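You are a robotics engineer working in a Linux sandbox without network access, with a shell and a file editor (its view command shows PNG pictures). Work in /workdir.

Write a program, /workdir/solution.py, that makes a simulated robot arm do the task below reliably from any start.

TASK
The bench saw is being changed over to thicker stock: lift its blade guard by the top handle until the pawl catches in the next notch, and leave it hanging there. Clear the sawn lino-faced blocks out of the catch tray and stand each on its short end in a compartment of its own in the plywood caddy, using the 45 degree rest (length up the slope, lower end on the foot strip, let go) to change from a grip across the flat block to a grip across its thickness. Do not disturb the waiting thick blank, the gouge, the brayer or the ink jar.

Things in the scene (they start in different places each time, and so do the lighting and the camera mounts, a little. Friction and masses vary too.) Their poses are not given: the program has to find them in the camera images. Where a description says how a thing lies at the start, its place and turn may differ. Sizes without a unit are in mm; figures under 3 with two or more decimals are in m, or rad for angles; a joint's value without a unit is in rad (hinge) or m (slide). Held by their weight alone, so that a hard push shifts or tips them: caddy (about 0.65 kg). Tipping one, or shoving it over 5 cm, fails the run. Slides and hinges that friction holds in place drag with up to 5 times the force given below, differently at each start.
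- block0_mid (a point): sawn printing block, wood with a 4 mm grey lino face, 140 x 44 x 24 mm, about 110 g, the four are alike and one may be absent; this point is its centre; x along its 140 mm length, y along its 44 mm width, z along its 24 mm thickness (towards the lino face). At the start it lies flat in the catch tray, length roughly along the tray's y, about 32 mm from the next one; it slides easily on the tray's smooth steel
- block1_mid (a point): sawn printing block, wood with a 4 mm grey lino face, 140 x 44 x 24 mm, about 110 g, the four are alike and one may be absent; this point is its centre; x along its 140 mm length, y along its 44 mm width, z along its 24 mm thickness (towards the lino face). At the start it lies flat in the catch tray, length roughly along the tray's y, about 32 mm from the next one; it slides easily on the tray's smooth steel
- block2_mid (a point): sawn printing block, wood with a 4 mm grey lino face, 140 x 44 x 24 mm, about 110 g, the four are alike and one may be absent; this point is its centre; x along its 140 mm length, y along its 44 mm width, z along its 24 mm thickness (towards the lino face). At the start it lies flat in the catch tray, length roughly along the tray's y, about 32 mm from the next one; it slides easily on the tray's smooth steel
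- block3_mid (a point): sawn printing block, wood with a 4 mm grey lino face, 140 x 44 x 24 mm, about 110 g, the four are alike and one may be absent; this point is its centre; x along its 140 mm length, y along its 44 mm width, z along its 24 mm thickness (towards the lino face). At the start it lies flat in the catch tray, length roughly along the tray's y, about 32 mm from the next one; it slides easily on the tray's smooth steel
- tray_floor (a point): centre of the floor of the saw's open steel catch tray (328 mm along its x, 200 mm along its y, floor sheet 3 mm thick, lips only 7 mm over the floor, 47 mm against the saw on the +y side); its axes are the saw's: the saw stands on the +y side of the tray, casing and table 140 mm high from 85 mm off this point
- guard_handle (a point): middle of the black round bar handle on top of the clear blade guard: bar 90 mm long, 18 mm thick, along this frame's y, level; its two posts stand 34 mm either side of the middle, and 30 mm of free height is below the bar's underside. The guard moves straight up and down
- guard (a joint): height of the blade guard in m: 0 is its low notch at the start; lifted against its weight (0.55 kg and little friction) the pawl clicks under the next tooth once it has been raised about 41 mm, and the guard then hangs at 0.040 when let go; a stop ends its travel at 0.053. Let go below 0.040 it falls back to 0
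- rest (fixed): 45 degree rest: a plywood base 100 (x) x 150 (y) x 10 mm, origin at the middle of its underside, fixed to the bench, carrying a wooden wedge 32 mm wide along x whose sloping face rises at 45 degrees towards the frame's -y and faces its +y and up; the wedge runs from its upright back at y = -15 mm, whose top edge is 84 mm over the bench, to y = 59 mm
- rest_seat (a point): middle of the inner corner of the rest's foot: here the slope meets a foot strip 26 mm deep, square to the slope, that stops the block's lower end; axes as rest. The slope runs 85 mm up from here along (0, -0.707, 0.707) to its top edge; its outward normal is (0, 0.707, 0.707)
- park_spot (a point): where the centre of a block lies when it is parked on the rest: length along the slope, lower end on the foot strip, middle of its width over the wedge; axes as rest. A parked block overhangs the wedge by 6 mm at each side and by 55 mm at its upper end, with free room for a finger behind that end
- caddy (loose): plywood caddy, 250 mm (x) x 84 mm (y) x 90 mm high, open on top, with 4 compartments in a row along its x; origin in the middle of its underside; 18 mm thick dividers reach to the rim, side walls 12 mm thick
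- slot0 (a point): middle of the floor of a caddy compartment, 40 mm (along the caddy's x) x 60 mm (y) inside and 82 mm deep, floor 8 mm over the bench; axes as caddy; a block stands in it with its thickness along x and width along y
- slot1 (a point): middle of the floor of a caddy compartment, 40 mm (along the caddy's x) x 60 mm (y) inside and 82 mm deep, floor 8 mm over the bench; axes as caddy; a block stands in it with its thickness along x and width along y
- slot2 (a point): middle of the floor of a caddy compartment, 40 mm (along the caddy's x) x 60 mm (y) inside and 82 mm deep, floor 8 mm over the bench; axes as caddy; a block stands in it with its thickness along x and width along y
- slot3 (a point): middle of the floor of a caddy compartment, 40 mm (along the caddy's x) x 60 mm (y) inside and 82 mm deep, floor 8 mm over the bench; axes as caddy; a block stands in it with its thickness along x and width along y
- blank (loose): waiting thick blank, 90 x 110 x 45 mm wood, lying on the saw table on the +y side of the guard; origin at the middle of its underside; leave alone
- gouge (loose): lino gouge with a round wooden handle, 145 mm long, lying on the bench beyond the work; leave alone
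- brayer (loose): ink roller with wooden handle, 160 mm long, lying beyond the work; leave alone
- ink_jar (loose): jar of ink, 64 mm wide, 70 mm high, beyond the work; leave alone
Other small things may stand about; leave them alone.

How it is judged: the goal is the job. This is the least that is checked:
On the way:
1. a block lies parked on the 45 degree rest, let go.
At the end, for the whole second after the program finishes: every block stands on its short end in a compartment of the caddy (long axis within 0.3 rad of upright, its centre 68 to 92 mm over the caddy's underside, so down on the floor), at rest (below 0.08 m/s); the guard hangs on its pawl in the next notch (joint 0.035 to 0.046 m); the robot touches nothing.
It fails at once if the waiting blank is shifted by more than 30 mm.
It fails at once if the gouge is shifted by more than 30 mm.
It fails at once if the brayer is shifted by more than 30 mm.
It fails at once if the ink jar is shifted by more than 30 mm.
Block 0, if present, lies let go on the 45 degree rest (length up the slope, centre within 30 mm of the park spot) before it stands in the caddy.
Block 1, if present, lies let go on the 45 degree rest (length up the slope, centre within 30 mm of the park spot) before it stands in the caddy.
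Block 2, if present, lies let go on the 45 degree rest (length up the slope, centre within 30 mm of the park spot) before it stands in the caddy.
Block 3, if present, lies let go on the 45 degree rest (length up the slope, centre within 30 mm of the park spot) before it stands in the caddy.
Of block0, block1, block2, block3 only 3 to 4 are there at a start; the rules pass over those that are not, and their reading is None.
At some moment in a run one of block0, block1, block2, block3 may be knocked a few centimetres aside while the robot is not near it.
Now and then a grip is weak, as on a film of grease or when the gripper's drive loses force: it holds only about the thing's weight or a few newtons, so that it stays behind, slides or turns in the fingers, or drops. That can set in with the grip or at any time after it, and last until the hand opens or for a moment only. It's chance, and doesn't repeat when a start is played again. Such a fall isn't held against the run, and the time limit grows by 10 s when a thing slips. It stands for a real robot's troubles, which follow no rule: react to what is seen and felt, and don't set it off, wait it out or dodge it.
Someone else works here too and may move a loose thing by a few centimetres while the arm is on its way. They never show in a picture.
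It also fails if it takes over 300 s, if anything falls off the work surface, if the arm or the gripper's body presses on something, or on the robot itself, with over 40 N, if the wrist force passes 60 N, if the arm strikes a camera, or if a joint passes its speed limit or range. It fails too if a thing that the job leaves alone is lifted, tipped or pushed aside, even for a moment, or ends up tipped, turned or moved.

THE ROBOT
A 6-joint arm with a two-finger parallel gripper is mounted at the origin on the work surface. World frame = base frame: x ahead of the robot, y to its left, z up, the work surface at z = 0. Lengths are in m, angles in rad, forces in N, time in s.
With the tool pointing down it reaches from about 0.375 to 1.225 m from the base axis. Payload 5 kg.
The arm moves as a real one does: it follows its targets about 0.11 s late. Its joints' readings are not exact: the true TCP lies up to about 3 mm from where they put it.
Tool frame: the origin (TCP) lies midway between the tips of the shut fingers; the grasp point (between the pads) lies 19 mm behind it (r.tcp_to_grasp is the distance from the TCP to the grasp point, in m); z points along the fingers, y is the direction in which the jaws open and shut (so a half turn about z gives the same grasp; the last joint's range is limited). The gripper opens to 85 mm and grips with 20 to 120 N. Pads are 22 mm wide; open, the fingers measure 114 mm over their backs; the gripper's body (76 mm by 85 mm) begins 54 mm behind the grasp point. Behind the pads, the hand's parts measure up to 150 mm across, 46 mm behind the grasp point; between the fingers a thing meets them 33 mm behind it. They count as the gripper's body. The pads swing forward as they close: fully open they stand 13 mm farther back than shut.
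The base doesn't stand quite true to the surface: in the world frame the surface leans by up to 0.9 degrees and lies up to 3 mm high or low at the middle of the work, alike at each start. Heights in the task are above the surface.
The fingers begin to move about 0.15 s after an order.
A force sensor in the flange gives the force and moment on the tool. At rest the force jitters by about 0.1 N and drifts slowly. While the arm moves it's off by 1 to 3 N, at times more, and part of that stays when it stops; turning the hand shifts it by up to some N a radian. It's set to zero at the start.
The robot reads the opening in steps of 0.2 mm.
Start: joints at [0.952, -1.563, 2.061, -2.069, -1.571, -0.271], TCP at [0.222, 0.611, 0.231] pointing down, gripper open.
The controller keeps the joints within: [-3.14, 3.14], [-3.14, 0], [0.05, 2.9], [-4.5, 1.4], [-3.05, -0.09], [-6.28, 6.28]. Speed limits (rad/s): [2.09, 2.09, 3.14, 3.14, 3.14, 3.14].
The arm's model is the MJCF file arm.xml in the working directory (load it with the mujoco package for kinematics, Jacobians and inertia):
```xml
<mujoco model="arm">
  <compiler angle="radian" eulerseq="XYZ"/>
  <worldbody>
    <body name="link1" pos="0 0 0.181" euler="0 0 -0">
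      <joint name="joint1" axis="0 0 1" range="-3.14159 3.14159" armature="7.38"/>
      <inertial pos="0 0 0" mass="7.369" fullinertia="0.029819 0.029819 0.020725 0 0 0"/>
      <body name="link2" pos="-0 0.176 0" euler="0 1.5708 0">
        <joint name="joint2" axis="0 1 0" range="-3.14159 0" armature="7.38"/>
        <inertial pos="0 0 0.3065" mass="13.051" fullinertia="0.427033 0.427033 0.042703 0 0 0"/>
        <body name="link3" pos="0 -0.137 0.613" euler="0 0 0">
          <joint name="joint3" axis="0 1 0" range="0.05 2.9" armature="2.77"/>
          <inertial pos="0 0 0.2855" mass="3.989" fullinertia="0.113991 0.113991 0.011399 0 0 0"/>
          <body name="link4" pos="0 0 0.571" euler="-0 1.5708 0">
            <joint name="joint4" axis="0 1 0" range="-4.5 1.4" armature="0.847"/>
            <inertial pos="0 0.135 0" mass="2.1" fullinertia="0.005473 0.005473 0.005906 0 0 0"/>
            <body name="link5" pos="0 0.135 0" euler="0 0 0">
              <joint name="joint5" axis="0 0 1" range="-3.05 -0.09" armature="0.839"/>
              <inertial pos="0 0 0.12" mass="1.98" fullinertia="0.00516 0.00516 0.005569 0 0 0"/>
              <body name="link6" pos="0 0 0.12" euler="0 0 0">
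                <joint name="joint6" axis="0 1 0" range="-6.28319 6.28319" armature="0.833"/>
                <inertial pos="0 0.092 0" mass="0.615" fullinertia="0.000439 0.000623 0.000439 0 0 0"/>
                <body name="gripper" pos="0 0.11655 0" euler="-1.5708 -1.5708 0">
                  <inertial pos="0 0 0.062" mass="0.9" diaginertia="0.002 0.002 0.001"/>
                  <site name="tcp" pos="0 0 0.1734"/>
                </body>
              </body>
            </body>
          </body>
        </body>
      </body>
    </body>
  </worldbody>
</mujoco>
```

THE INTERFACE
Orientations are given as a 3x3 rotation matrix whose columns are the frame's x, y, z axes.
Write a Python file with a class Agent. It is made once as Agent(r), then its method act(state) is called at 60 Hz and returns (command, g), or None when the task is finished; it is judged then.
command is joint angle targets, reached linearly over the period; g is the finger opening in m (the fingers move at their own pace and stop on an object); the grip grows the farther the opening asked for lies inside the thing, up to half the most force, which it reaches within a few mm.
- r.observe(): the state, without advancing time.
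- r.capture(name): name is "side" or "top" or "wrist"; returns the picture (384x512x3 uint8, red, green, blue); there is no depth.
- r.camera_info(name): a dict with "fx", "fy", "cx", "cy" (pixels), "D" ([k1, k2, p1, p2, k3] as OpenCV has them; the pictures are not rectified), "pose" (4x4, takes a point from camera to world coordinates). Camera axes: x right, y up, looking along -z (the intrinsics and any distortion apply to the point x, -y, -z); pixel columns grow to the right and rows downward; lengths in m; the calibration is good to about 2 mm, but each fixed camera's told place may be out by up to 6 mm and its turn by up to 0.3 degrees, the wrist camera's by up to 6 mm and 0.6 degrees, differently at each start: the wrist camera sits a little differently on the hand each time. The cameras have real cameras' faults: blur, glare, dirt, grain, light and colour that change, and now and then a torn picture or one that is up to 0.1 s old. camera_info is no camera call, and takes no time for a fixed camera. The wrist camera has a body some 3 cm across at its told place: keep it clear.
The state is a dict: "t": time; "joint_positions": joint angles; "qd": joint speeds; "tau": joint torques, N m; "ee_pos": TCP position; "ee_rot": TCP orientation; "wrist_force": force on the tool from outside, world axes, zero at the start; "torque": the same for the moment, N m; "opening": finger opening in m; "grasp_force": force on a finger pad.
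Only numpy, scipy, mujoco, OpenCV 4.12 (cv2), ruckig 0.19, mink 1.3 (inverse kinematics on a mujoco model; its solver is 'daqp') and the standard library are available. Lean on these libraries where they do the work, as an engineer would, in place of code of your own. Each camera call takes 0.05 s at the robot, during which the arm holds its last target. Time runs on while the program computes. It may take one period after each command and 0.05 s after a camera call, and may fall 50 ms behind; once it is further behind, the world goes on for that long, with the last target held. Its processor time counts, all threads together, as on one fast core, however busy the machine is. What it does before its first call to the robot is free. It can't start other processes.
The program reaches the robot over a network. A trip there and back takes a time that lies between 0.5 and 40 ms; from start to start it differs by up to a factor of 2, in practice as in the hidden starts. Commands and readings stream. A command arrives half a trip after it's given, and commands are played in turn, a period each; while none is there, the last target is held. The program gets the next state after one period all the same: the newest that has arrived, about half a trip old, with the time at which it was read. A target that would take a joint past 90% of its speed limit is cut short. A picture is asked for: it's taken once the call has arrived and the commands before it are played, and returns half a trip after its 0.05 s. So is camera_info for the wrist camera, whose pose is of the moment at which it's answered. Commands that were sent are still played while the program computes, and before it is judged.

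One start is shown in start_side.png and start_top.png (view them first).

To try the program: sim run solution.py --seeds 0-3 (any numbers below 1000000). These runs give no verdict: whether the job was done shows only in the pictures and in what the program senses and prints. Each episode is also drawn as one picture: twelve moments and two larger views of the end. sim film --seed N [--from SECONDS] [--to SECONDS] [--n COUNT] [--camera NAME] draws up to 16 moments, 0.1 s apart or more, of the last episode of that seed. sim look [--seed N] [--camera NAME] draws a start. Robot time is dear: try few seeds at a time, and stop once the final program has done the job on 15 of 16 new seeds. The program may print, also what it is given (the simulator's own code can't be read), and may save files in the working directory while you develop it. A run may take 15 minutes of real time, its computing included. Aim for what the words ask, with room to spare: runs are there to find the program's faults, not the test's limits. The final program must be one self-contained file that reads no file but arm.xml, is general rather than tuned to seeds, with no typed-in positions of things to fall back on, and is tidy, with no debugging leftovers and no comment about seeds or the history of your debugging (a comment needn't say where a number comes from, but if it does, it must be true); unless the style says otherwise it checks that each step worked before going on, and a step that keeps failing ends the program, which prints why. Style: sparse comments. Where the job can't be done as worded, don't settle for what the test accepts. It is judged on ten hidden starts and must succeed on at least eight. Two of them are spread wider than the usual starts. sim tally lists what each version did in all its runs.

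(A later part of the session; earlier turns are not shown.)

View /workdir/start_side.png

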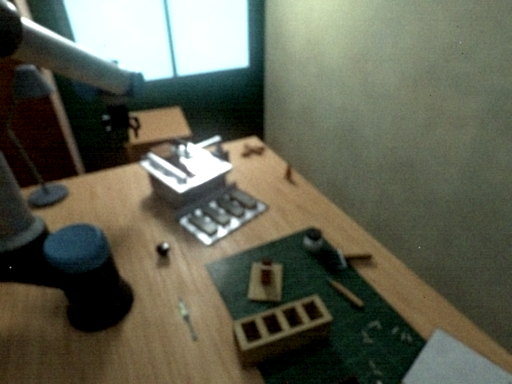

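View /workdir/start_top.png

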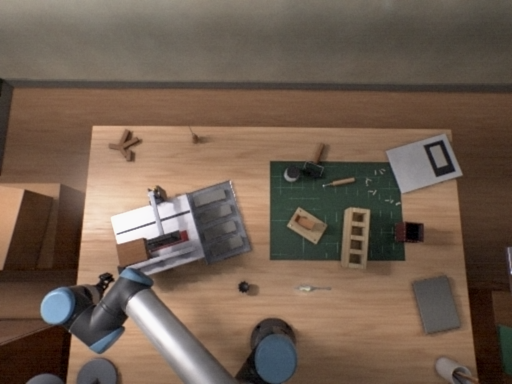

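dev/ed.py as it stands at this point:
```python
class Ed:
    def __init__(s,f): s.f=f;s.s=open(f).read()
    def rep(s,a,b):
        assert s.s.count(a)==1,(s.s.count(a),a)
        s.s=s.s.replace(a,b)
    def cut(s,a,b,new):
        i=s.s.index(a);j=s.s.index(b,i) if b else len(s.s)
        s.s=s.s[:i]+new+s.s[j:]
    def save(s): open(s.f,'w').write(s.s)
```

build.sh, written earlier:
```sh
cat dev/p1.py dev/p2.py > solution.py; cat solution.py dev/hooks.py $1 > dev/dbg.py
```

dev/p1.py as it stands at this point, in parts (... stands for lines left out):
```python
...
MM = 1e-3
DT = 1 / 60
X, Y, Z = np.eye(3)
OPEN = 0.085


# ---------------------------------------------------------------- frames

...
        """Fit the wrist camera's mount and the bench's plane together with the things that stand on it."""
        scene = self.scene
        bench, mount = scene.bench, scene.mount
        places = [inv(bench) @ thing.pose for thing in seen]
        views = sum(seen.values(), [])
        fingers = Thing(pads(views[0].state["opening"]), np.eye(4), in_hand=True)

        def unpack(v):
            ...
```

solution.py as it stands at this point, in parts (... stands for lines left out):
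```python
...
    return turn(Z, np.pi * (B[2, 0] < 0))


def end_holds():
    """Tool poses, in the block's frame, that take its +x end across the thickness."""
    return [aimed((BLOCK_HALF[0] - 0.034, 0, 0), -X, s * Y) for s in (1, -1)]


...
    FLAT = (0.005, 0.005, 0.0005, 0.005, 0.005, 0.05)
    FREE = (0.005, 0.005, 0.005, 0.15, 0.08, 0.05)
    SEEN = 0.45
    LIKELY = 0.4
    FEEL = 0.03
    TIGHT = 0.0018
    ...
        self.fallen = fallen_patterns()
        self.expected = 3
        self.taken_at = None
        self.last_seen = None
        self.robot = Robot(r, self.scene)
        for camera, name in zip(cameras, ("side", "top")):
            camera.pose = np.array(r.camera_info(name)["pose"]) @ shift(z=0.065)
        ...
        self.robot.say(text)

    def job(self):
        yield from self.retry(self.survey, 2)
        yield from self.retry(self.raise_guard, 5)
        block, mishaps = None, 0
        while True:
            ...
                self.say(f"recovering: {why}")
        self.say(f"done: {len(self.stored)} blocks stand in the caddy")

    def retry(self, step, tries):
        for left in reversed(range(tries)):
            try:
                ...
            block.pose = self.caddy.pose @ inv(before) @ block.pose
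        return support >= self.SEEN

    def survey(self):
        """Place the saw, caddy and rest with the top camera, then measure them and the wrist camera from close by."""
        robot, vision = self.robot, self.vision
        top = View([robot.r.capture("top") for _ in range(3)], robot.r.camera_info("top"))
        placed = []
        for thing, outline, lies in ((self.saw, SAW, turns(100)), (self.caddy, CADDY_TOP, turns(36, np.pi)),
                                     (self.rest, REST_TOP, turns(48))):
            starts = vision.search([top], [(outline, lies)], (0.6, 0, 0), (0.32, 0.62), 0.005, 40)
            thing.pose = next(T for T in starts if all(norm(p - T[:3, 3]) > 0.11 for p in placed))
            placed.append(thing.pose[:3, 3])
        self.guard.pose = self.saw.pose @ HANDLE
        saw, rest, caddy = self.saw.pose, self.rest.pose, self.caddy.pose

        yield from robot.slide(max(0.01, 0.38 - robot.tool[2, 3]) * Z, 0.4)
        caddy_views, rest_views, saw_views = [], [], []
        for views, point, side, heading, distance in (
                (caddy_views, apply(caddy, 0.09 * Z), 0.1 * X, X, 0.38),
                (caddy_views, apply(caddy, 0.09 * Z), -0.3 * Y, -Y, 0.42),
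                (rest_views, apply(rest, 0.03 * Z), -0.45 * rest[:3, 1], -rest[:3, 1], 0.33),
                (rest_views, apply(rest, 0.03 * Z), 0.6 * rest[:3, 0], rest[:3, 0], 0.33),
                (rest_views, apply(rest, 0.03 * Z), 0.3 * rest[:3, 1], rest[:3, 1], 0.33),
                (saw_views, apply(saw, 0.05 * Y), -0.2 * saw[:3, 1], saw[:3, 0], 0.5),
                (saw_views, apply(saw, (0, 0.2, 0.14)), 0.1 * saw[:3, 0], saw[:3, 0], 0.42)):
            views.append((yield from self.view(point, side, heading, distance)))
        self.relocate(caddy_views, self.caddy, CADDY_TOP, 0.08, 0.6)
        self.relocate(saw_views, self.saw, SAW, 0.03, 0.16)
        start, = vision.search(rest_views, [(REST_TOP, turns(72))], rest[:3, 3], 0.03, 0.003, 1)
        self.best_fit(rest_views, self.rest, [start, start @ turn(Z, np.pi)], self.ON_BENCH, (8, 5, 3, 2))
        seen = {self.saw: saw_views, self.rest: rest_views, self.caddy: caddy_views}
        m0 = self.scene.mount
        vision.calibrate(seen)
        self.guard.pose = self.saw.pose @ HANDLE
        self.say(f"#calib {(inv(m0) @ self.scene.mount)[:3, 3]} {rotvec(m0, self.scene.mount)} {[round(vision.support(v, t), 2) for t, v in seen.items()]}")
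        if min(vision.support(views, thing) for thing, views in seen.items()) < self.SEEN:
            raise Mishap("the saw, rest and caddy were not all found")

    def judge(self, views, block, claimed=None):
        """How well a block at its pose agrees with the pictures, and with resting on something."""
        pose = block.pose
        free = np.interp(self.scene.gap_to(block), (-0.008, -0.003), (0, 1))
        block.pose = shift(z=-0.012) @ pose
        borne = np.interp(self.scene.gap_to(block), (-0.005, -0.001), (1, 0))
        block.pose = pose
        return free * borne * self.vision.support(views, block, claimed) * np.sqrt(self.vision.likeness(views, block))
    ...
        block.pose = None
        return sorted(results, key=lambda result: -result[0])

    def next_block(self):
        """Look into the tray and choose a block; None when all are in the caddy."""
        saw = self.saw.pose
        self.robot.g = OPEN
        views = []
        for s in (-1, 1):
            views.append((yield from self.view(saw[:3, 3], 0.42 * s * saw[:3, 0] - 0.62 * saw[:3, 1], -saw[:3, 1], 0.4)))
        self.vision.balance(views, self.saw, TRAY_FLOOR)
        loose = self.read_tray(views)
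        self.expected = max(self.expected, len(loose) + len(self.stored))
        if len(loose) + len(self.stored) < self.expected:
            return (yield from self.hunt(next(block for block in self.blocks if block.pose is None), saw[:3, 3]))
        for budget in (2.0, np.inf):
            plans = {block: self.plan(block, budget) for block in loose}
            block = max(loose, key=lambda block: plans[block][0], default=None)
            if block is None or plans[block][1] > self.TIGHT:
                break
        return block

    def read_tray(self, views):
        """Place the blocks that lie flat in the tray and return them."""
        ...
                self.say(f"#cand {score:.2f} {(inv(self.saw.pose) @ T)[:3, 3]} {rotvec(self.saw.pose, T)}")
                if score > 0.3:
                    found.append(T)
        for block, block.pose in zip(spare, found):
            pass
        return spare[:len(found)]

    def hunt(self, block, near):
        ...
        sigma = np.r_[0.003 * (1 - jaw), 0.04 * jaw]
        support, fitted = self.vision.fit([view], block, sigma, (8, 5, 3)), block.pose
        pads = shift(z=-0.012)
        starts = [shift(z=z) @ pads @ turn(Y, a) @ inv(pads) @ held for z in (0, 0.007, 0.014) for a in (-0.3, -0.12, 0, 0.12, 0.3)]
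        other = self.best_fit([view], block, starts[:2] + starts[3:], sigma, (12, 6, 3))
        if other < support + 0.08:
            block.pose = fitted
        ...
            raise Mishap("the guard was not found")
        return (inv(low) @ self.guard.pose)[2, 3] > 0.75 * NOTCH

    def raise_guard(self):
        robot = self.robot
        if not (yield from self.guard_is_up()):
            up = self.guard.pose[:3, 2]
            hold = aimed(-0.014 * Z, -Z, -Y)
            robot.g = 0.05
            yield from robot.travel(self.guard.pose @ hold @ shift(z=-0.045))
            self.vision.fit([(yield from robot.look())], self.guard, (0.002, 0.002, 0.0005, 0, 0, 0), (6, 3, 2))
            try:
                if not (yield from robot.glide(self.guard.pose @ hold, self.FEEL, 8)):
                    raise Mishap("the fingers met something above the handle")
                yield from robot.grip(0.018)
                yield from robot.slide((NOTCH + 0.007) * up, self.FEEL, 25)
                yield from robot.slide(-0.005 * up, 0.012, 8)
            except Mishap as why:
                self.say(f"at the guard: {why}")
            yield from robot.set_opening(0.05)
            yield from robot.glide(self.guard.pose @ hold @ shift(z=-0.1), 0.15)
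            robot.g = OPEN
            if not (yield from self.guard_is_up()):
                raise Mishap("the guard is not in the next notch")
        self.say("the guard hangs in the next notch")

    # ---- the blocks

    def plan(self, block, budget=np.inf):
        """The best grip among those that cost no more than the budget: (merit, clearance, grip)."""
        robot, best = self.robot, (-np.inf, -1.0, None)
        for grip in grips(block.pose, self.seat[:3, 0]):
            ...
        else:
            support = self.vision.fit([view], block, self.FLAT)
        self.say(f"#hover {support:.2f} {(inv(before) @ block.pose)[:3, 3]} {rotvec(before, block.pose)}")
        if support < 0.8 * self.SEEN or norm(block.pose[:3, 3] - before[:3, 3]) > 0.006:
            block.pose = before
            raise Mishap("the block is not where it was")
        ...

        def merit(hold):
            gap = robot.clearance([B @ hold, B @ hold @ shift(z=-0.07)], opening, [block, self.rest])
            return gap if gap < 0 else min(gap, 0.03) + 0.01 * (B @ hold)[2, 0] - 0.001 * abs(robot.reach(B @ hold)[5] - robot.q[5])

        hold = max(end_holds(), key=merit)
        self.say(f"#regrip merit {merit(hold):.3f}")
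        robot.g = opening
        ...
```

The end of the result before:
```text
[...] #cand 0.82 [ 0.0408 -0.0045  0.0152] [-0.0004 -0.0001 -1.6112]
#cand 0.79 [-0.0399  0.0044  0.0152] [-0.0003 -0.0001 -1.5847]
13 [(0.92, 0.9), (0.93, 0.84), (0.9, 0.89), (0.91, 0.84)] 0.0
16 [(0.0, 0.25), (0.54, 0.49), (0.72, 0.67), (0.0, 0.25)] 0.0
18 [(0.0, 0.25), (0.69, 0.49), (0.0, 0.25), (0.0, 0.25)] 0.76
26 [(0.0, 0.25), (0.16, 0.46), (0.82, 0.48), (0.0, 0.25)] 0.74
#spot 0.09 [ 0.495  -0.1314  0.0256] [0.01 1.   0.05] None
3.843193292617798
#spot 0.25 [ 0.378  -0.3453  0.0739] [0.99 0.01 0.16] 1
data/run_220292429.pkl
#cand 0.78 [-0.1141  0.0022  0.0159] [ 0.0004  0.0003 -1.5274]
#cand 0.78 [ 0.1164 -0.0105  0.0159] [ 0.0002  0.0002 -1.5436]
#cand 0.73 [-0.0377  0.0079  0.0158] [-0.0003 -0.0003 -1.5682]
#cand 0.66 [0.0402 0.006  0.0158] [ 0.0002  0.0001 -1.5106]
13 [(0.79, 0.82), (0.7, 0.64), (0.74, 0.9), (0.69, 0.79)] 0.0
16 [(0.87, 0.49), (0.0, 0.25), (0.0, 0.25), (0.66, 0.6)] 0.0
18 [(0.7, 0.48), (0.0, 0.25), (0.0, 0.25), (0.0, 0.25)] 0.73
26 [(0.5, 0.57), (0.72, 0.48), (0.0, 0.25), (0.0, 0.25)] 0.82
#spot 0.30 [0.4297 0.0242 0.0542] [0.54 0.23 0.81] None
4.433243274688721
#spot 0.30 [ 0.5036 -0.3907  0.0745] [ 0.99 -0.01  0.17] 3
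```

```bash
cd /workdir; python3 - <<'E'
import sys;sys.path.insert(0,'dev')
from ed import Ed
e=Ed('dev/p2.py')
e.cut('    def survey(','    def judge(','''    def survey(self):
        """Place the saw, rest and caddy with the top camera, then measure them and the wrist camera from close by."""
        robot, vision = self.robot, self.vision
        top = View([robot.r.capture("top") for _ in range(3)], robot.r.camera_info("top"))
        guesses = {}
        for thing, outline, lies in ((self.saw, SAW, turns(100)), (self.caddy, CADDY_TOP, turns(36, np.pi)),
                                     (self.rest, REST_TOP, turns(48))):
            taken, guesses[thing] = [found[0] for found in guesses.values()], []
            for T in vision.search([top], [(outline, lies)], WORK_CENTRE, WORK_REACH, 0.005, 60):
                if all(norm((T - other)[:2, 3]) > 0.11 for other in taken + guesses[thing]):
                    guesses[thing].append(T)
            thing.pose = guesses[thing][0]
        self.guard.pose = self.saw.pose @ HANDLE
        yield from robot.slide(max(0.01, 0.38 - robot.tool[2, 3]) * Z, 0.4)

        # Each look: point, side and heading in the thing's frame, and distance
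        seen = {}
        for name, thing, outline, span, looks in (
                ("saw", self.saw, SAW, 0.16, [((0, 0.08, 0.05), -0.1 * Y, X, 0.55), ((0, 0, 0), -0.4 * Y, -Y, 0.45)]),
                ("rest", self.rest, REST_TOP, 2 * np.pi, [((0, 0, 0.03), side, side, 0.33) for side in (0.3 * Y, 0.6 * X, -0.45 * Y)]),
                ("caddy", self.caddy, CADDY_TOP, 0.7, [((0, 0, 0.09), 0.15 * Y, Y, 0.4)])):
            for guess in guesses[thing][:3]:
                thing.pose = guess @ turn(Z, np.pi * (thing is self.caddy and guess[0, 0] > 0))
                seen[thing] = []
                for point, side, heading, distance in looks:
                    R = thing.pose[:3, :3]
                    seen[thing].append((yield from self.view(apply(thing.pose, point), R @ side, R @ heading, distance)))
                support = self.relocate(seen[thing][:1], thing, outline, 0.07, span, (0.02, 0.02, 0.005, 0, 0, 0.1))
                self.say(f"#{name} {support:.2f}")
                self.guard.pose = self.saw.pose @ HANDLE
                if support > self.SEEN:
                    break
            else:
                raise Stuck(f"the {name} was not found")
        m0 = self.scene.mount
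        vision.calibrate(seen)
        self.guard.pose = self.saw.pose @ HANDLE
        self.say(f"#calib {(inv(m0) @ self.scene.mount)[:3, 3]} {rotvec(m0, self.scene.mount)} {[round(vision.support(v, t), 2) for t, v in seen.items()]}")
        if min(vision.support(views, thing) for thing, views in seen.items()) < self.SEEN:
            raise Stuck("the wrist pictures do not agree with each other")

''')
e.rep("yield from self.retry(self.survey, 2)\n        yield from self.retry(self.raise_guard, 5)","yield from self.survey()\n        yield from self.raise_guard()")
e.cut("    def retry(","    def move(","")
e.cut("    def raise_guard(","    # ---- the blocks",'''    def raise_guard(self):
        for _ in range(6):
            try:
                if (yield from self.guard_is_up()):
                    self.say("the guard hangs in the next notch")
                    return
                yield from self.lift_guard()
            except Mishap as why:
                self.say(f"at the guard: {why}")
            yield from self.robot.set_opening(0.05)
            yield from self.robot.slide(0.06 * Z, 0.15)
        raise Stuck("the guard could not be hung in the next notch")

    def lift_guard(self):
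        robot, guard = self.robot, self.guard
        hold = aimed(-0.014 * Z, -Z, -Y)
        robot.g = 0.05
        yield from robot.travel(guard.pose @ hold @ shift(z=-0.04))
        self.vision.fit([(yield from robot.look())], guard, (0.002, 0.002, 0.0005, 0, 0, 0), (6, 3, 2))
        if not (yield from robot.glide(guard.pose @ hold, self.FEEL, 8)):
            raise Mishap("the fingers met something above the handle")
        yield from robot.grip(0.018)
        yield from robot.slide((NOTCH + 0.007) * guard.pose[:3, 2], self.FEEL, 25)
        guard.pose = guard.pose @ shift(z=NOTCH)
        yield from robot.slide(-0.005 * guard.pose[:3, 2], 0.012, 8)

''')
e.cut("    def next_block(","        for budget in",'''    def next_block(self):
        """Look into the tray and choose a block; None when all are in the caddy."""
        centre, x, y = (self.saw.pose[:3, k] for k in (3, 0, 1))
        self.robot.g = OPEN
        for _ in range(2):
            views = []
            for s in (-1, 1):
                views.append((yield from self.view(centre, 0.42 * s * x - 0.62 * y, -y, 0.4)))
            self.vision.balance(views, self.saw, TRAY_FLOOR)
            loose = self.read_tray(views)
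            self.expected = max(self.expected, len(loose) + len(self.stored))
            spare = next((block for block in self.blocks if block.pose is None), None)
            if len(loose) + len(self.stored) == self.expected:
                break
        else:
            return (yield from self.hunt(spare, centre))
        if not loose and spare and self.spot(views, spare, centre, 0.22) > 0.6:
            return spare
''')
e.rep('''        yield from self.raise_guard()
        block, mishaps = None, 0
        while True:
''','''        yield from self.raise_guard()
        block, mishaps = None, 0
        while len(self.stored) < len(self.blocks):
''')
e.rep("LIKELY = 0.4","LIKELY = 0.48")
e.rep("support < 0.8 * self.SEEN or norm","support < self.SEEN or norm")
e.rep('''    return [aimed((BLOCK_HALF[0] - 0.034, 0, 0), -X, s * Y) for s in (1, -1)]''','''    return [shift(BLOCK_HALF[0] - 0.017) @ turn(Z, swing) @ aimed(-0.017 * X, -X, s * Y)
            for swing in swings for s in (1, -1)]''')
e.rep("def end_holds():","def end_holds(swings=(0,)):")
e.rep("            return gap if gap < 0 else min(gap, 0.03) + 0.01 * (B @ hold)[2, 0] - 0.001 * abs(robot.reach(B @ hold)[5] - robot.q[5])\n","""            if gap < 0.004:
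                return gap - 1
            turning = abs(robot.reach(B @ hold)[5] - robot.q[5])
            return min(gap, 0.02) + 0.004 * (B @ hold)[2, 0] - 0.015 * abs(hold[1, 2]) - 0.001 * turning
""")
e.rep("hold = max(end_holds(), key=merit)","hold = max(end_holds((0, 0.3, -0.3, 0.55, -0.55)), key=merit)")
e.rep("for a in (-0.3, -0.12, 0, 0.12, 0.3)]","for a in (0, -0.15, 0.15, -0.32, 0.32, -0.5, 0.5)]")
e.rep("starts[:2] + starts[3:], sigma","starts[1:], sigma")
e.rep("        self.last_seen = None\n","")
e.rep("        for block, block.pose in zip(spare, found):\n            pass\n","        for block, T in zip(spare, found):\n            block.pose = T\n")
e.save()
e=Ed('dev/p1.py')
e.rep("OPEN = 0.085\n","OPEN = 0.085\nWORK_CENTRE, WORK_REACH = (0.6, 0, 0), (0.32, 0.62)    # the part of the bench that is searched\n")
e.rep("        places = [inv(bench) @ thing.pose for thing in seen]\n","        places = [inv(bench) @ thing.pose for thing in seen]\n        places = [shift(z=-place[2, 3]) @ place for place in places]\n")
e.save()
E
sh dev/build.sh
cat > dev/dry.py <<'E'
import sys;sys.path.insert(0,'.')
from solution import *
import solution as S
from multiprocessing import Pool
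np.set_printoptions(precision=3,suppress=True,linewidth=200)
Q0=np.array([0.952,-1.563,2.061,-2.069,-1.571,-0.271])
M=np.array([[0,.965,.2622,.0664],[1,0,0,.0219],[0,.2622,-.965,-.1432],[0,0,0,1]]);M[:3,:3]=Rotation.from_matrix(M[:3,:3]).as_matrix()
cfg=mink.Configuration(mujoco.MjModel.from_xml_path('arm.xml'))
def state(q,g,t):
    cfg.update(q);T=cfg.get_transform_frame_to_world('tcp','site').as_matrix()
    return dict(t=t,joint_positions=q.copy(),ee_pos=T[:3,3],ee_rot=T[:3,:3],wrist_force=np.zeros(3),opening=g,grasp_force=60)
class R:
    def observe(s): return state(Q0,.085,0)
    def capture(s,n): return None
    def camera_info(s,n):
        st=s.observe();return dict(pose=frame(st['ee_pos'],st['ee_rot'])@M if n=='wrist' else shift(.137,-.79,.84) if n=='side' else shift(.35,.09,1.52))
def rects(T,x0,x1,y0,y1): return apply(T,[(x0,y0,0),(x1,y0,0),(x1,y1,0),(x0,y1,0)])[:,:2].astype('f4')
def layout(rng,w):
    U=lambda a,b:(a+b)/2+w*rng.uniform(a-b,b-a)/2
    while True:
        saw=shift(U(.47,.6),U(.01,.24))@turn(Z,U(-.5,.5))
        if rng.random()<.5: rest=shift(U(.48,.55),U(-.18,-.13));cad=shift(U(.38,.56),U(-.42,-.28))
        else: rest=shift(U(.48,.53),U(-.42,-.36));cad=shift(U(.5,.6),U(-.23,-.06))
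        rest=rest@turn(Z,U(-.8,-.5));cad=cad@turn(Z,U(-.37,-.07));m=.008
        P=[rects(saw,-.165-m,.165+m,-.1-m,.4),rects(rest,-.05-m,.05+m,-.075-m,.075+m),rects(cad,-.125-m,.125+m,-.042-m,.042+m)]
        if all(cv2.intersectConvexConvex(a,b)[0]<=0 for a,b in itertools.combinations(P,2)): return saw,rest,cad
def run(seed):
    rng=np.random.default_rng(seed);saw,rest,cad=layout(rng,float(sys.argv[1]))
    B=[saw@shift(x+rng.uniform(-.003,.003),rng.uniform(-.01,.01),.015)@turn(Z,np.pi/2+rng.uniform(-.06,.06)) for x in (-.114,-.038,.038,.114)]
    class V:
        def __init__(s,*a): pass
    S.View.__init__=lambda s,*a:None
    A=Agent(R());log=[];A.say=A.robot.say=lambda t:log.append(t)
    truth={SAW:saw,REST_TOP:rest,CADDY_TOP:cad}
    v=A.vision;v.search=lambda views,p,*a:[truth[p[0][0]]];v.fit=v.support=lambda *a:.9;v.calibrate=v.balance=lambda *a:None
    A.relocate=lambda *a:.9;A.relocate_caddy=lambda *a:True;A.check_in_hand=lambda *a:None
    def best_fit(views,t,starts,*a):
        if t is A.guard and t.pose[2,3]>.29: return .9
        t.pose=starts[0];return .9
    A.best_fit=best_fit
    for b,T in zip(A.blocks,B): b.pose=T
    A.read_tray=lambda v:[b for b in A.blocks if b.slot is None]
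    def hunt(*a): raise Stuck('hunt');yield
    A.hunt=hunt
    rb=A.robot;sl=rb.slide
    def slide(o,sp,lim=None):
        if lim==5: o=o*.33
        return (yield from sl(o,sp,lim))
    rb.slide=slide
    cl=rb.close
    def close(w): rb._w=w;yield from cl(w)
    rb.close=close;rb._w=0
    q=Q0;g=.085;t=0;vmax=0;worst=(1,0,'');n=0
    while True:
        out=A.act(state(q,g,t));t+=DT;n+=1
        if out is None or t>400: break
        vmax=max(vmax,(np.abs(out[0]-q)/DT/[2.09,2.09,3.14,3.14,3.14,3.14]).max());q=np.array(out[0]);g=max(out[1],rb._w) if out[1]<rb._w else out[1]
        if n%6==0:
            sc=A.scene;sc.arrange(g);sc.clearance(q);m=sc.model
            for c in sc.data.contact:
                names=[m.geom(k).name or m.body(m.geom_bodyid[k]).name for k in (c.geom1,c.geom2)]
                if any(x=='held' or x[:6]=='finger' and x[-1]!='2' for x in names): continue
                if c.dist<worst[0]: worst=(round(c.dist,4),round(t),names)
    bad=[l for l in log if l[0]!='#' and 'stands' not in l and 'hangs' not in l and 'done' not in l]
    return seed,round(t),round(vmax,2),worst,bad,[np.r_[T[:2,3],np.arctan2(T[1,0],T[0,0])] for T in (saw,rest,cad)]
if __name__=='__main__':
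    res=Pool(4).map(run,range(int(sys.argv[2]),int(sys.argv[3])))
    for r in res:
        if r[4] or r[3][0]<.006 or r[2]>.85: print(*r)
    print(len(res),'bad',sum(bool(r[4]) for r in res),'time',np.mean([r[1] for r in res]),max(r[1] for r in res))
E
export OMP_NUM_THREADS=1 OPENBLAS_NUM_THREADS=1; time python3 dev/dry.py 1.0 0 24; python3 dev/dry.py 1.6 100 160
```

```text
0 135 0.76 (-0.0017, 105, ['finger-12', 'thing7']) [] [array([0.544, 0.084, 0.094]), array([ 0.507, -0.135, -0.775]), array([ 0.421, -0.333, -0.12 ])]
1 136 0.76 (-0.002, 107, ['finger12', 'thing4']) [] [array([ 0.537,  0.229, -0.356]), array([ 0.496, -0.395, -0.635]), array([ 0.583, -0.16 , -0.362])]
2 137 0.76 (-0.002, 136, ['finger-12', 'thing6']) [] [array([0.504, 0.079, 0.314]), array([ 0.522, -0.144, -0.718]), array([ 0.414, -0.412, -0.173])]
3 133 0.76 (-0.002, 132, ['finger-12', 'thing5']) [] [array([0.481, 0.064, 0.301]), array([ 0.485, -0.394, -0.58 ]), array([ 0.548, -0.203, -0.336])]
4 135 0.76 (-0.002, 134, ['finger12', 'thing5']) [] [array([0.593, 0.128, 0.476]), array([ 0.523, -0.161, -0.539]), array([ 0.524, -0.396, -0.207])]
5 135 0.76 (-0.0017, 105, ['finger-12', 'thing4']) [] [array([0.575, 0.196, 0.015]), array([ 0.484, -0.161, -0.785]), array([ 0.454, -0.414, -0.07 ])]
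6 137 0.76 (-0.0017, 106, ['finger12', 'thing4']) [] [array([ 0.54 ,  0.089, -0.131]), array([ 0.549, -0.148, -0.596]), array([ 0.501, -0.374, -0.333])]
7 136 0.76 (-0.0017, 135, ['finger-12', 'thing6']) [] [array([0.551, 0.216, 0.276]), array([ 0.501, -0.136, -0.561]), array([ 0.381, -0.305, -0.23 ])]
8 136 0.76 (-0.002, 78, ['finger12', 'thing4']) [] [array([ 0.513,  0.237, -0.181]), array([ 0.523, -0.397, -0.768]), array([ 0.544, -0.167, -0.226])]
9 134 0.76 (-0.0019, 76, ['finger12', 'thing4']) [] [array([0.506, 0.19 , 0.488]), array([ 0.524, -0.365, -0.523]), array([ 0.571, -0.136, -0.343])]
10 132 0.76 (-0.002, 75, ['finger12', 'thing4']) [] [array([0.577, 0.088, 0.076]), array([ 0.521, -0.364, -0.758]), array([ 0.514, -0.103, -0.098])]
11 137 0.76 (-0.002, 136, ['finger-12', 'thing5']) [] [array([0.487, 0.125, 0.101]), array([ 0.49 , -0.134, -0.516]), array([ 0.393, -0.402, -0.183])]
12 136 0.76 (-0.0017, 136, ['finger-12', 'thing5']) [] [array([ 0.503,  0.228, -0.311]), array([ 0.504, -0.168, -0.531]), array([ 0.501, -0.404, -0.113])]
13 136 0.76 (-0.002, 106, ['finger12', 'thing4']) [] [array([0.582, 0.207, 0.311]), array([ 0.485, -0.133, -0.527]), array([ 0.49 , -0.42 , -0.075])]
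14 136 0.76 (-0.005, 135, ['finger12', 'thing6']) [] [array([0.53 , 0.215, 0.051]), array([ 0.527, -0.178, -0.753]), array([ 0.408, -0.298, -0.361])]
15 135 0.76 (-0.0017, 105, ['finger12', 'thing4']) [] [array([ 0.56 ,  0.198, -0.156]), array([ 0.52 , -0.173, -0.663]), array([ 0.509, -0.372, -0.077])]
16 137 0.76 (-0.002, 107, ['finger12', 'thing6']) [] [array([ 0.494,  0.17 , -0.345]), array([ 0.528, -0.361, -0.682]), array([ 0.566, -0.202, -0.287])]
17 136 0.76 (-0.002, 135, ['finger12', 'thing5']) [] [array([ 0.503,  0.149, -0.416]), array([ 0.522, -0.418, -0.798]), array([ 0.557, -0.126, -0.316])]
18 136 0.76 (-0.002, 106, ['finger12', 'thing4']) [] [array([ 0.522,  0.175, -0.219]), array([ 0.548, -0.152, -0.657]), array([ 0.496, -0.339, -0.333])]
19 135 0.76 (-0.002, 76, ['finger12', 'thing4']) [] [array([ 0.525,  0.223, -0.226]), array([ 0.502, -0.144, -0.707]), array([ 0.521, -0.345, -0.095])]
20 137 0.76 (-0.0019, 77, ['finger12', 'thing4']) [] [array([ 0.553,  0.072, -0.198]), array([ 0.484, -0.14 , -0.701]), array([ 0.526, -0.419, -0.343])]
21 135 0.76 (-0.002, 106, ['finger-12', 'thing4']) [] [array([0.572, 0.149, 0.21 ]), array([ 0.524, -0.131, -0.513]), array([ 0.456, -0.404, -0.167])]
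22 136 0.76 (-0.0017, 107, ['finger12', 'thing4']) [] [array([ 0.547,  0.105, -0.39 ]), array([ 0.523, -0.376, -0.744]), array([ 0.542, -0.215, -0.205])]
23 135 0.76 (-0.002, 76, ['finger-12', 'thing4']) [] [array([ 0.56 ,  0.158, -0.371]), array([ 0.526, -0.137, -0.585]), array([ 0.416, -0.389, -0.229])]
24 bad 0 time 135.54166666666666 137
100 135 0.76 (-0.002, 105, ['finger12', 'thing7']) [] [array([ 0.639,  0.301, -0.17 ]), array([ 0.556, -0.131, -0.703]), array([ 0.525, -0.37 , -0.397])]
101 135 0.76 (-0.0012, 134, ['finger12', 'thing6']) [] [array([ 0.599,  0.192, -0.046]), array([ 0.559, -0.149, -0.577]), array([ 0.438, -0.383, -0.293])]
102 133 0.76 (-0.002, 104, ['finger-12', 'thing5']) [] [array([0.464, 0.157, 0.518]), array([ 0.536, -0.158, -0.413]), array([ 0.583, -0.335, -0.344])]
103 135 0.76 (-0.0017, 135, ['finger-12', 'thing5']) [] [array([ 0.531,  0.213, -0.098]), array([ 0.49 , -0.427, -0.447]), array([ 0.511, -0.266, -0.149])]
104 136 0.76 (-0.002, 135, ['finger12', 'thing5']) [] [array([ 0.605,  0.196, -0.454]), array([ 0.501, -0.135, -0.58 ]), array([ 0.538, -0.37 , -0.064])]
105 136 0.76 (-0.0017, 106, ['finger-12', 'thing4']) [] [array([ 0.564,  0.306, -0.645]), array([ 0.497, -0.418, -0.596]), array([ 0.611, -0.134, -0.323])]
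106 135 0.76 (-0.0019, 77, ['finger-12', 'thing6']) [] [array([ 0.512,  0.302, -0.487]), array([ 0.57 , -0.124, -0.456]), array([ 0.581, -0.406, -0.33 ])]
107 135 0.76 (-0.0017, 76, ['finger12', 'thing4']) [] [array([0.491, 0.282, 0.039]), array([ 0.54 , -0.124, -0.75 ]), array([ 0.58 , -0.438, -0.183])]
108 134 0.76 (-0.0019, 133, ['finger-12', 'thing6']) [] [array([ 0.542,  0.145, -0.144]), array([ 0.571, -0.18 , -0.55 ]), array([ 0.425, -0.412, -0.052])]
109 134 0.76 (-0.002, 105, ['finger-12', 'thing7']) [] [array([0.544, 0.251, 0.4  ]), array([ 0.526, -0.179, -0.63 ]), array([ 0.37 , -0.349,  0.02 ])]
110 134 0.76 (-0.0019, 76, ['finger12', 'thing4']) [] [array([0.625, 0.13 , 0.34 ]), array([ 0.484, -0.354, -0.843]), array([ 0.481, -0.09 , -0.246])]
111 136 0.76 (-0.002, 135, ['finger12', 'thing5']) [] [array([ 0.501,  0.204, -0.674]), array([ 0.504, -0.12 , -0.535]), array([ 0.414, -0.326, -0.423])]
112 137 0.76 (-0.0017, 78, ['finger12', 'thing4']) [] [array([0.455, 0.252, 0.478]), array([ 0.468, -0.155, -0.74 ]), array([ 0.564, -0.403, -0.113])]
113 137 0.76 (-0.002, 136, ['finger-12', 'thing5']) [] [array([ 0.439,  0.264, -0.644]), array([ 0.496, -0.361, -0.618]), array([ 0.538, -0.119, -0.332])]
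114 135 0.76 (-0.0019, 105, ['finger12', 'thing6']) [] [array([ 0.535,  0.251, -0.107]), array([ 0.484, -0.173, -0.85 ]), array([ 0.474, -0.46 , -0.077])]
115 134 0.76 (-0.002, 76, ['finger-12', 'thing4']) [] [array([0.577, 0.163, 0.071]), array([ 0.465, -0.427, -0.786]), array([ 0.57 , -0.17 , -0.252])]
116 135 0.76 (-0.0017, 134, ['finger12', 'thing5']) [] [array([0.467, 0.264, 0.731]), array([ 0.506, -0.381, -0.74 ]), array([ 0.518, -0.132, -0.219])]
117 134 0.76 (-0.0019, 76, ['finger12', 'thing4']) [] [array([ 0.61 ,  0.057, -0.796]), array([ 0.537, -0.357, -0.662]), array([ 0.576, -0.193, -0.412])]
118 137 0.76 (-0.0019, 136, ['finger-12', 'thing4']) [] [array([0.446, 0.236, 0.287]), array([ 0.512, -0.146, -0.494]), array([ 0.471, -0.327, -0.146])]
119 134 0.76 (-0.002, 76, ['finger-12', 'thing4']) [] [array([0.63, 0.21, 0.51]), array([ 0.544, -0.193, -0.621]), array([ 0.488, -0.458,  0.009])]
120 137 0.76 (-0.0019, 78, ['finger-12', 'thing4']) [] [array([ 0.438,  0.115, -0.247]), array([ 0.522, -0.166, -0.832]), array([ 0.475, -0.443, -0.04 ])]
121 133 0.76 (-0.0019, 104, ['finger-12', 'thing5']) [] [array([0.593, 0.188, 0.709]), array([ 0.551, -0.147, -0.596]), array([ 0.533, -0.405, -0.447])]
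122 137 0.76 (-0.0012, 136, ['finger-12', 'thing6']) [] [array([0.438, 0.175, 0.214]), array([ 0.553, -0.155, -0.841]), array([ 0.398, -0.332, -0.42 ])]
123 135 0.76 (-0.002, 106, ['finger12', 'thing4']) [] [array([ 0.622,  0.259, -0.451]), array([ 0.523, -0.411, -0.746]), array([ 0.598, -0.046, -0.207])]
124 133 0.76 (-0.002, 75, ['finger12', 'thing4']) [] [array([0.594, 0.23 , 0.751]), array([ 0.517, -0.348, -0.677]), array([ 0.499, -0.121, -0.293])]
125 137 0.76 (-0.002, 107, ['finger-12', 'thing4']) [] [array([ 0.558,  0.211, -0.448]), array([ 0.487, -0.433, -0.573]), array([ 0.513, -0.28 , -0.094])]
126 139 0.76 (-0.002, 139, ['finger12', 'thing5']) [] [array([ 0.432,  0.288, -0.694]), array([ 0.475, -0.428, -0.635]), array([ 0.601, -0.025, -0.4  ])]
127 136 0.76 (-0.002, 136, ['finger12', 'thing5']) [] [array([0.45 , 0.163, 0.502]), array([ 0.566, -0.138, -0.634]), array([ 0.559, -0.411, -0.194])]
128 133 0.76 (-0.002, 75, ['finger-12', 'thing4']) [] [array([0.612, 0.068, 0.511]), array([ 0.474, -0.414, -0.741]), array([ 0.627, -0.268, -0.448])]
129 139 0.76 (-0.002, 79, ['finger-12', 'thing4']) [] [array([ 0.471,  0.296, -0.726]), array([ 0.54 , -0.366, -0.794]), array([ 0.596, -0.185, -0.127])]
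130 135 0.76 (-0.002, 105, ['finger-12', 'thing7']) [] [array([0.518, 0.221, 0.317]), array([ 0.566, -0.157, -0.514]), array([ 0.464, -0.386, -0.077])]
131 137 0.76 (-0.0012, 107, ['finger12', 'thing6']) [] [array([0.565, 0.162, 0.052]), array([ 0.468, -0.116, -0.585]), array([ 0.583, -0.333, -0.037])]
132 134 0.76 (-0.002, 76, ['finger12', 'thing4']) [] [array([0.461, 0.237, 0.392]), array([ 0.532, -0.379, -0.424]), array([ 0.556, -0.025, -0.32 ])]
133 135 0.76 (-0.002, 134, ['finger12', 'thing5']) [] [array([ 0.634,  0.129, -0.223]), array([ 0.513, -0.415, -0.614]), array([ 0.602, -0.044, -0.169])]
134 133 0.76 (-0.0017, 133, ['finger12', 'thing5']) [] [array([0.632, 0.127, 0.071]), array([ 0.489, -0.362, -0.793]), array([ 0.59 , -0.102, -0.295])]
135 134 0.76 (-0.0006, 133, ['finger-12', 'thing6']) [] [array([0.603, 0.162, 0.538]), array([ 0.522, -0.189, -0.597]), array([ 0.467, -0.416, -0.415])]
136 137 0.76 (-0.0017, 136, ['finger-12', 'thing5']) [] [array([ 0.63 ,  0.29 , -0.615]), array([ 0.513, -0.414, -0.647]), array([ 0.592, -0.203, -0.103])]
137 134 0.76 (-0.0017, 133, ['finger12', 'thing5']) [] [array([ 0.61 ,  0.042, -0.117]), array([ 0.502, -0.392, -0.858]), array([ 0.561, -0.187, -0.224])]
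138 138 0.76 (-0.0019, 138, ['finger12', 'thing5']) [] [array([ 0.514,  0.296, -0.722]), array([ 0.467, -0.348, -0.769]), array([ 0.614, -0.019, -0.381])]
139 135 0.76 (-0.0019, 106, ['finger12', 'thing4']) [] [array([ 0.518,  0.154, -0.573]), array([ 0.565, -0.188, -0.472]), array([ 0.548, -0.41 , -0.096])]
140 134 0.76 (-0.0012, 134, ['finger-12', 'thing6']) [] [array([0.57 , 0.17 , 0.331]), array([ 0.527, -0.15 , -0.809]), array([ 0.461, -0.413,  0.01 ])]
141 137 0.76 (-0.0019, 136, ['finger-12', 'thing5']) [] [array([ 0.584,  0.308, -0.797]), array([ 0.519, -0.147, -0.633]), array([ 0.437, -0.396, -0.087])]
142 137 0.76 (-0.002, 137, ['finger-12', 'thing5']) [] [array([ 0.546,  0.238, -0.443]), array([ 0.524, -0.412, -0.798]), array([ 0.604, -0.261, -0.169])]
143 137 0.76 (-0.002, 107, ['finger12', 'thing4']) [] [array([ 0.504,  0.23 , -0.296]), array([ 0.524, -0.346, -0.692]), array([ 0.574, -0.154, -0.327])]
144 138 0.76 (-0.0019, 137, ['finger-12', 'thing5']) [] [array([ 0.469,  0.131, -0.535]), array([ 0.549, -0.181, -0.574]), array([ 0.568, -0.436, -0.035])]
145 138 0.76 (-0.0019, 137, ['finger-12', 'thing5']) [] [array([ 0.49 ,  0.098, -0.346]), array([ 0.465, -0.389, -0.567]), array([ 0.571, -0.228, -0.389])]
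146 135 0.76 (-0.002, 105, ['finger-12', 'thing5']) [] [array([ 0.598,  0.08 , -0.12 ]), array([ 0.56 , -0.182, -0.85 ]), array([ 0.358, -0.3  , -0.425])]
147 132 0.76 (-0.002, 131, ['finger12', 'thing6']) [] [array([0.637, 0.229, 0.213]), array([ 0.527, -0.411, -0.698]), array([ 0.486, -0.092, -0.42 ])]
148 133 0.76 (-0.002, 76, ['finger-12', 'thing4']) [] [array([0.558, 0.309, 0.791]), array([ 0.503, -0.127, -0.421]), array([ 0.604, -0.432, -0.31 ])]
149 136 0.76 (-0.002, 135, ['finger-12', 'thing6']) [] [array([ 0.583,  0.07 , -0.464]), array([ 0.477, -0.122, -0.582]), array([ 0.478, -0.4  , -0.183])]
150 137 0.76 (-0.0019, 77, ['finger12', 'thing4']) [] [array([0.432, 0.284, 0.455]), array([ 0.536, -0.136, -0.742]), array([ 0.563, -0.438, -0.31 ])]
151 136 0.76 (-0.002, 135, ['finger-12', 'thing4']) [] [array([0.561, 0.221, 0.05 ]), array([ 0.469, -0.419, -0.634]), array([ 0.525, -0.275, -0.33 ])]
152 136 0.76 (-0.002, 77, ['finger-12', 'thing4']) [] [array([ 0.612,  0.236, -0.746]), array([ 0.544, -0.134, -0.656]), array([ 0.36 , -0.437, -0.279])]
153 133 0.76 (-0.002, 76, ['finger12', 'thing4']) [] [array([ 0.626,  0.141, -0.622]), array([ 0.496, -0.347, -0.448]), array([ 0.532, -0.123, -0.456])]
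154 134 0.76 (-0.002, 76, ['finger-12', 'thing6']) [] [array([0.515, 0.302, 0.567]), array([ 0.459, -0.127, -0.451]), array([ 0.54 , -0.409, -0.214])]
155 135 0.76 (-0.002, 106, ['finger12', 'thing5']) [] [array([ 0.496,  0.247, -0.221]), array([ 0.485, -0.368, -0.722]), array([ 0.504, -0.046, -0.304])]
156 137 0.76 (-0.002, 107, ['finger-12', 'thing4']) [] [array([ 0.63 ,  0.096, -0.599]), array([ 0.486, -0.362, -0.816]), array([ 0.531, -0.166, -0.079])]
157 137 0.76 (-0.002, 136, ['finger-12', 'thing6']) [] [array([ 0.486,  0.258, -0.17 ]), array([ 0.496, -0.123, -0.477]), array([ 0.334, -0.301, -0.142])]
158 133 0.76 (-0.002, 104, ['finger12', 'thing6']) [] [array([0.633, 0.228, 0.152]), array([ 0.524, -0.343, -0.821]), array([ 0.526, -0.012, -0.048])]
159 136 0.76 (-0.002, 106, ['finger-12', 'thing5']) [] [array([0.462, 0.084, 0.616]), array([ 0.49 , -0.172, -0.649]), array([ 0.353, -0.341, -0.029])]
60 bad 0 time 135.38333333333333 139

real	0m27.470s
user	1m41.037s
sys	0m0.421s
```

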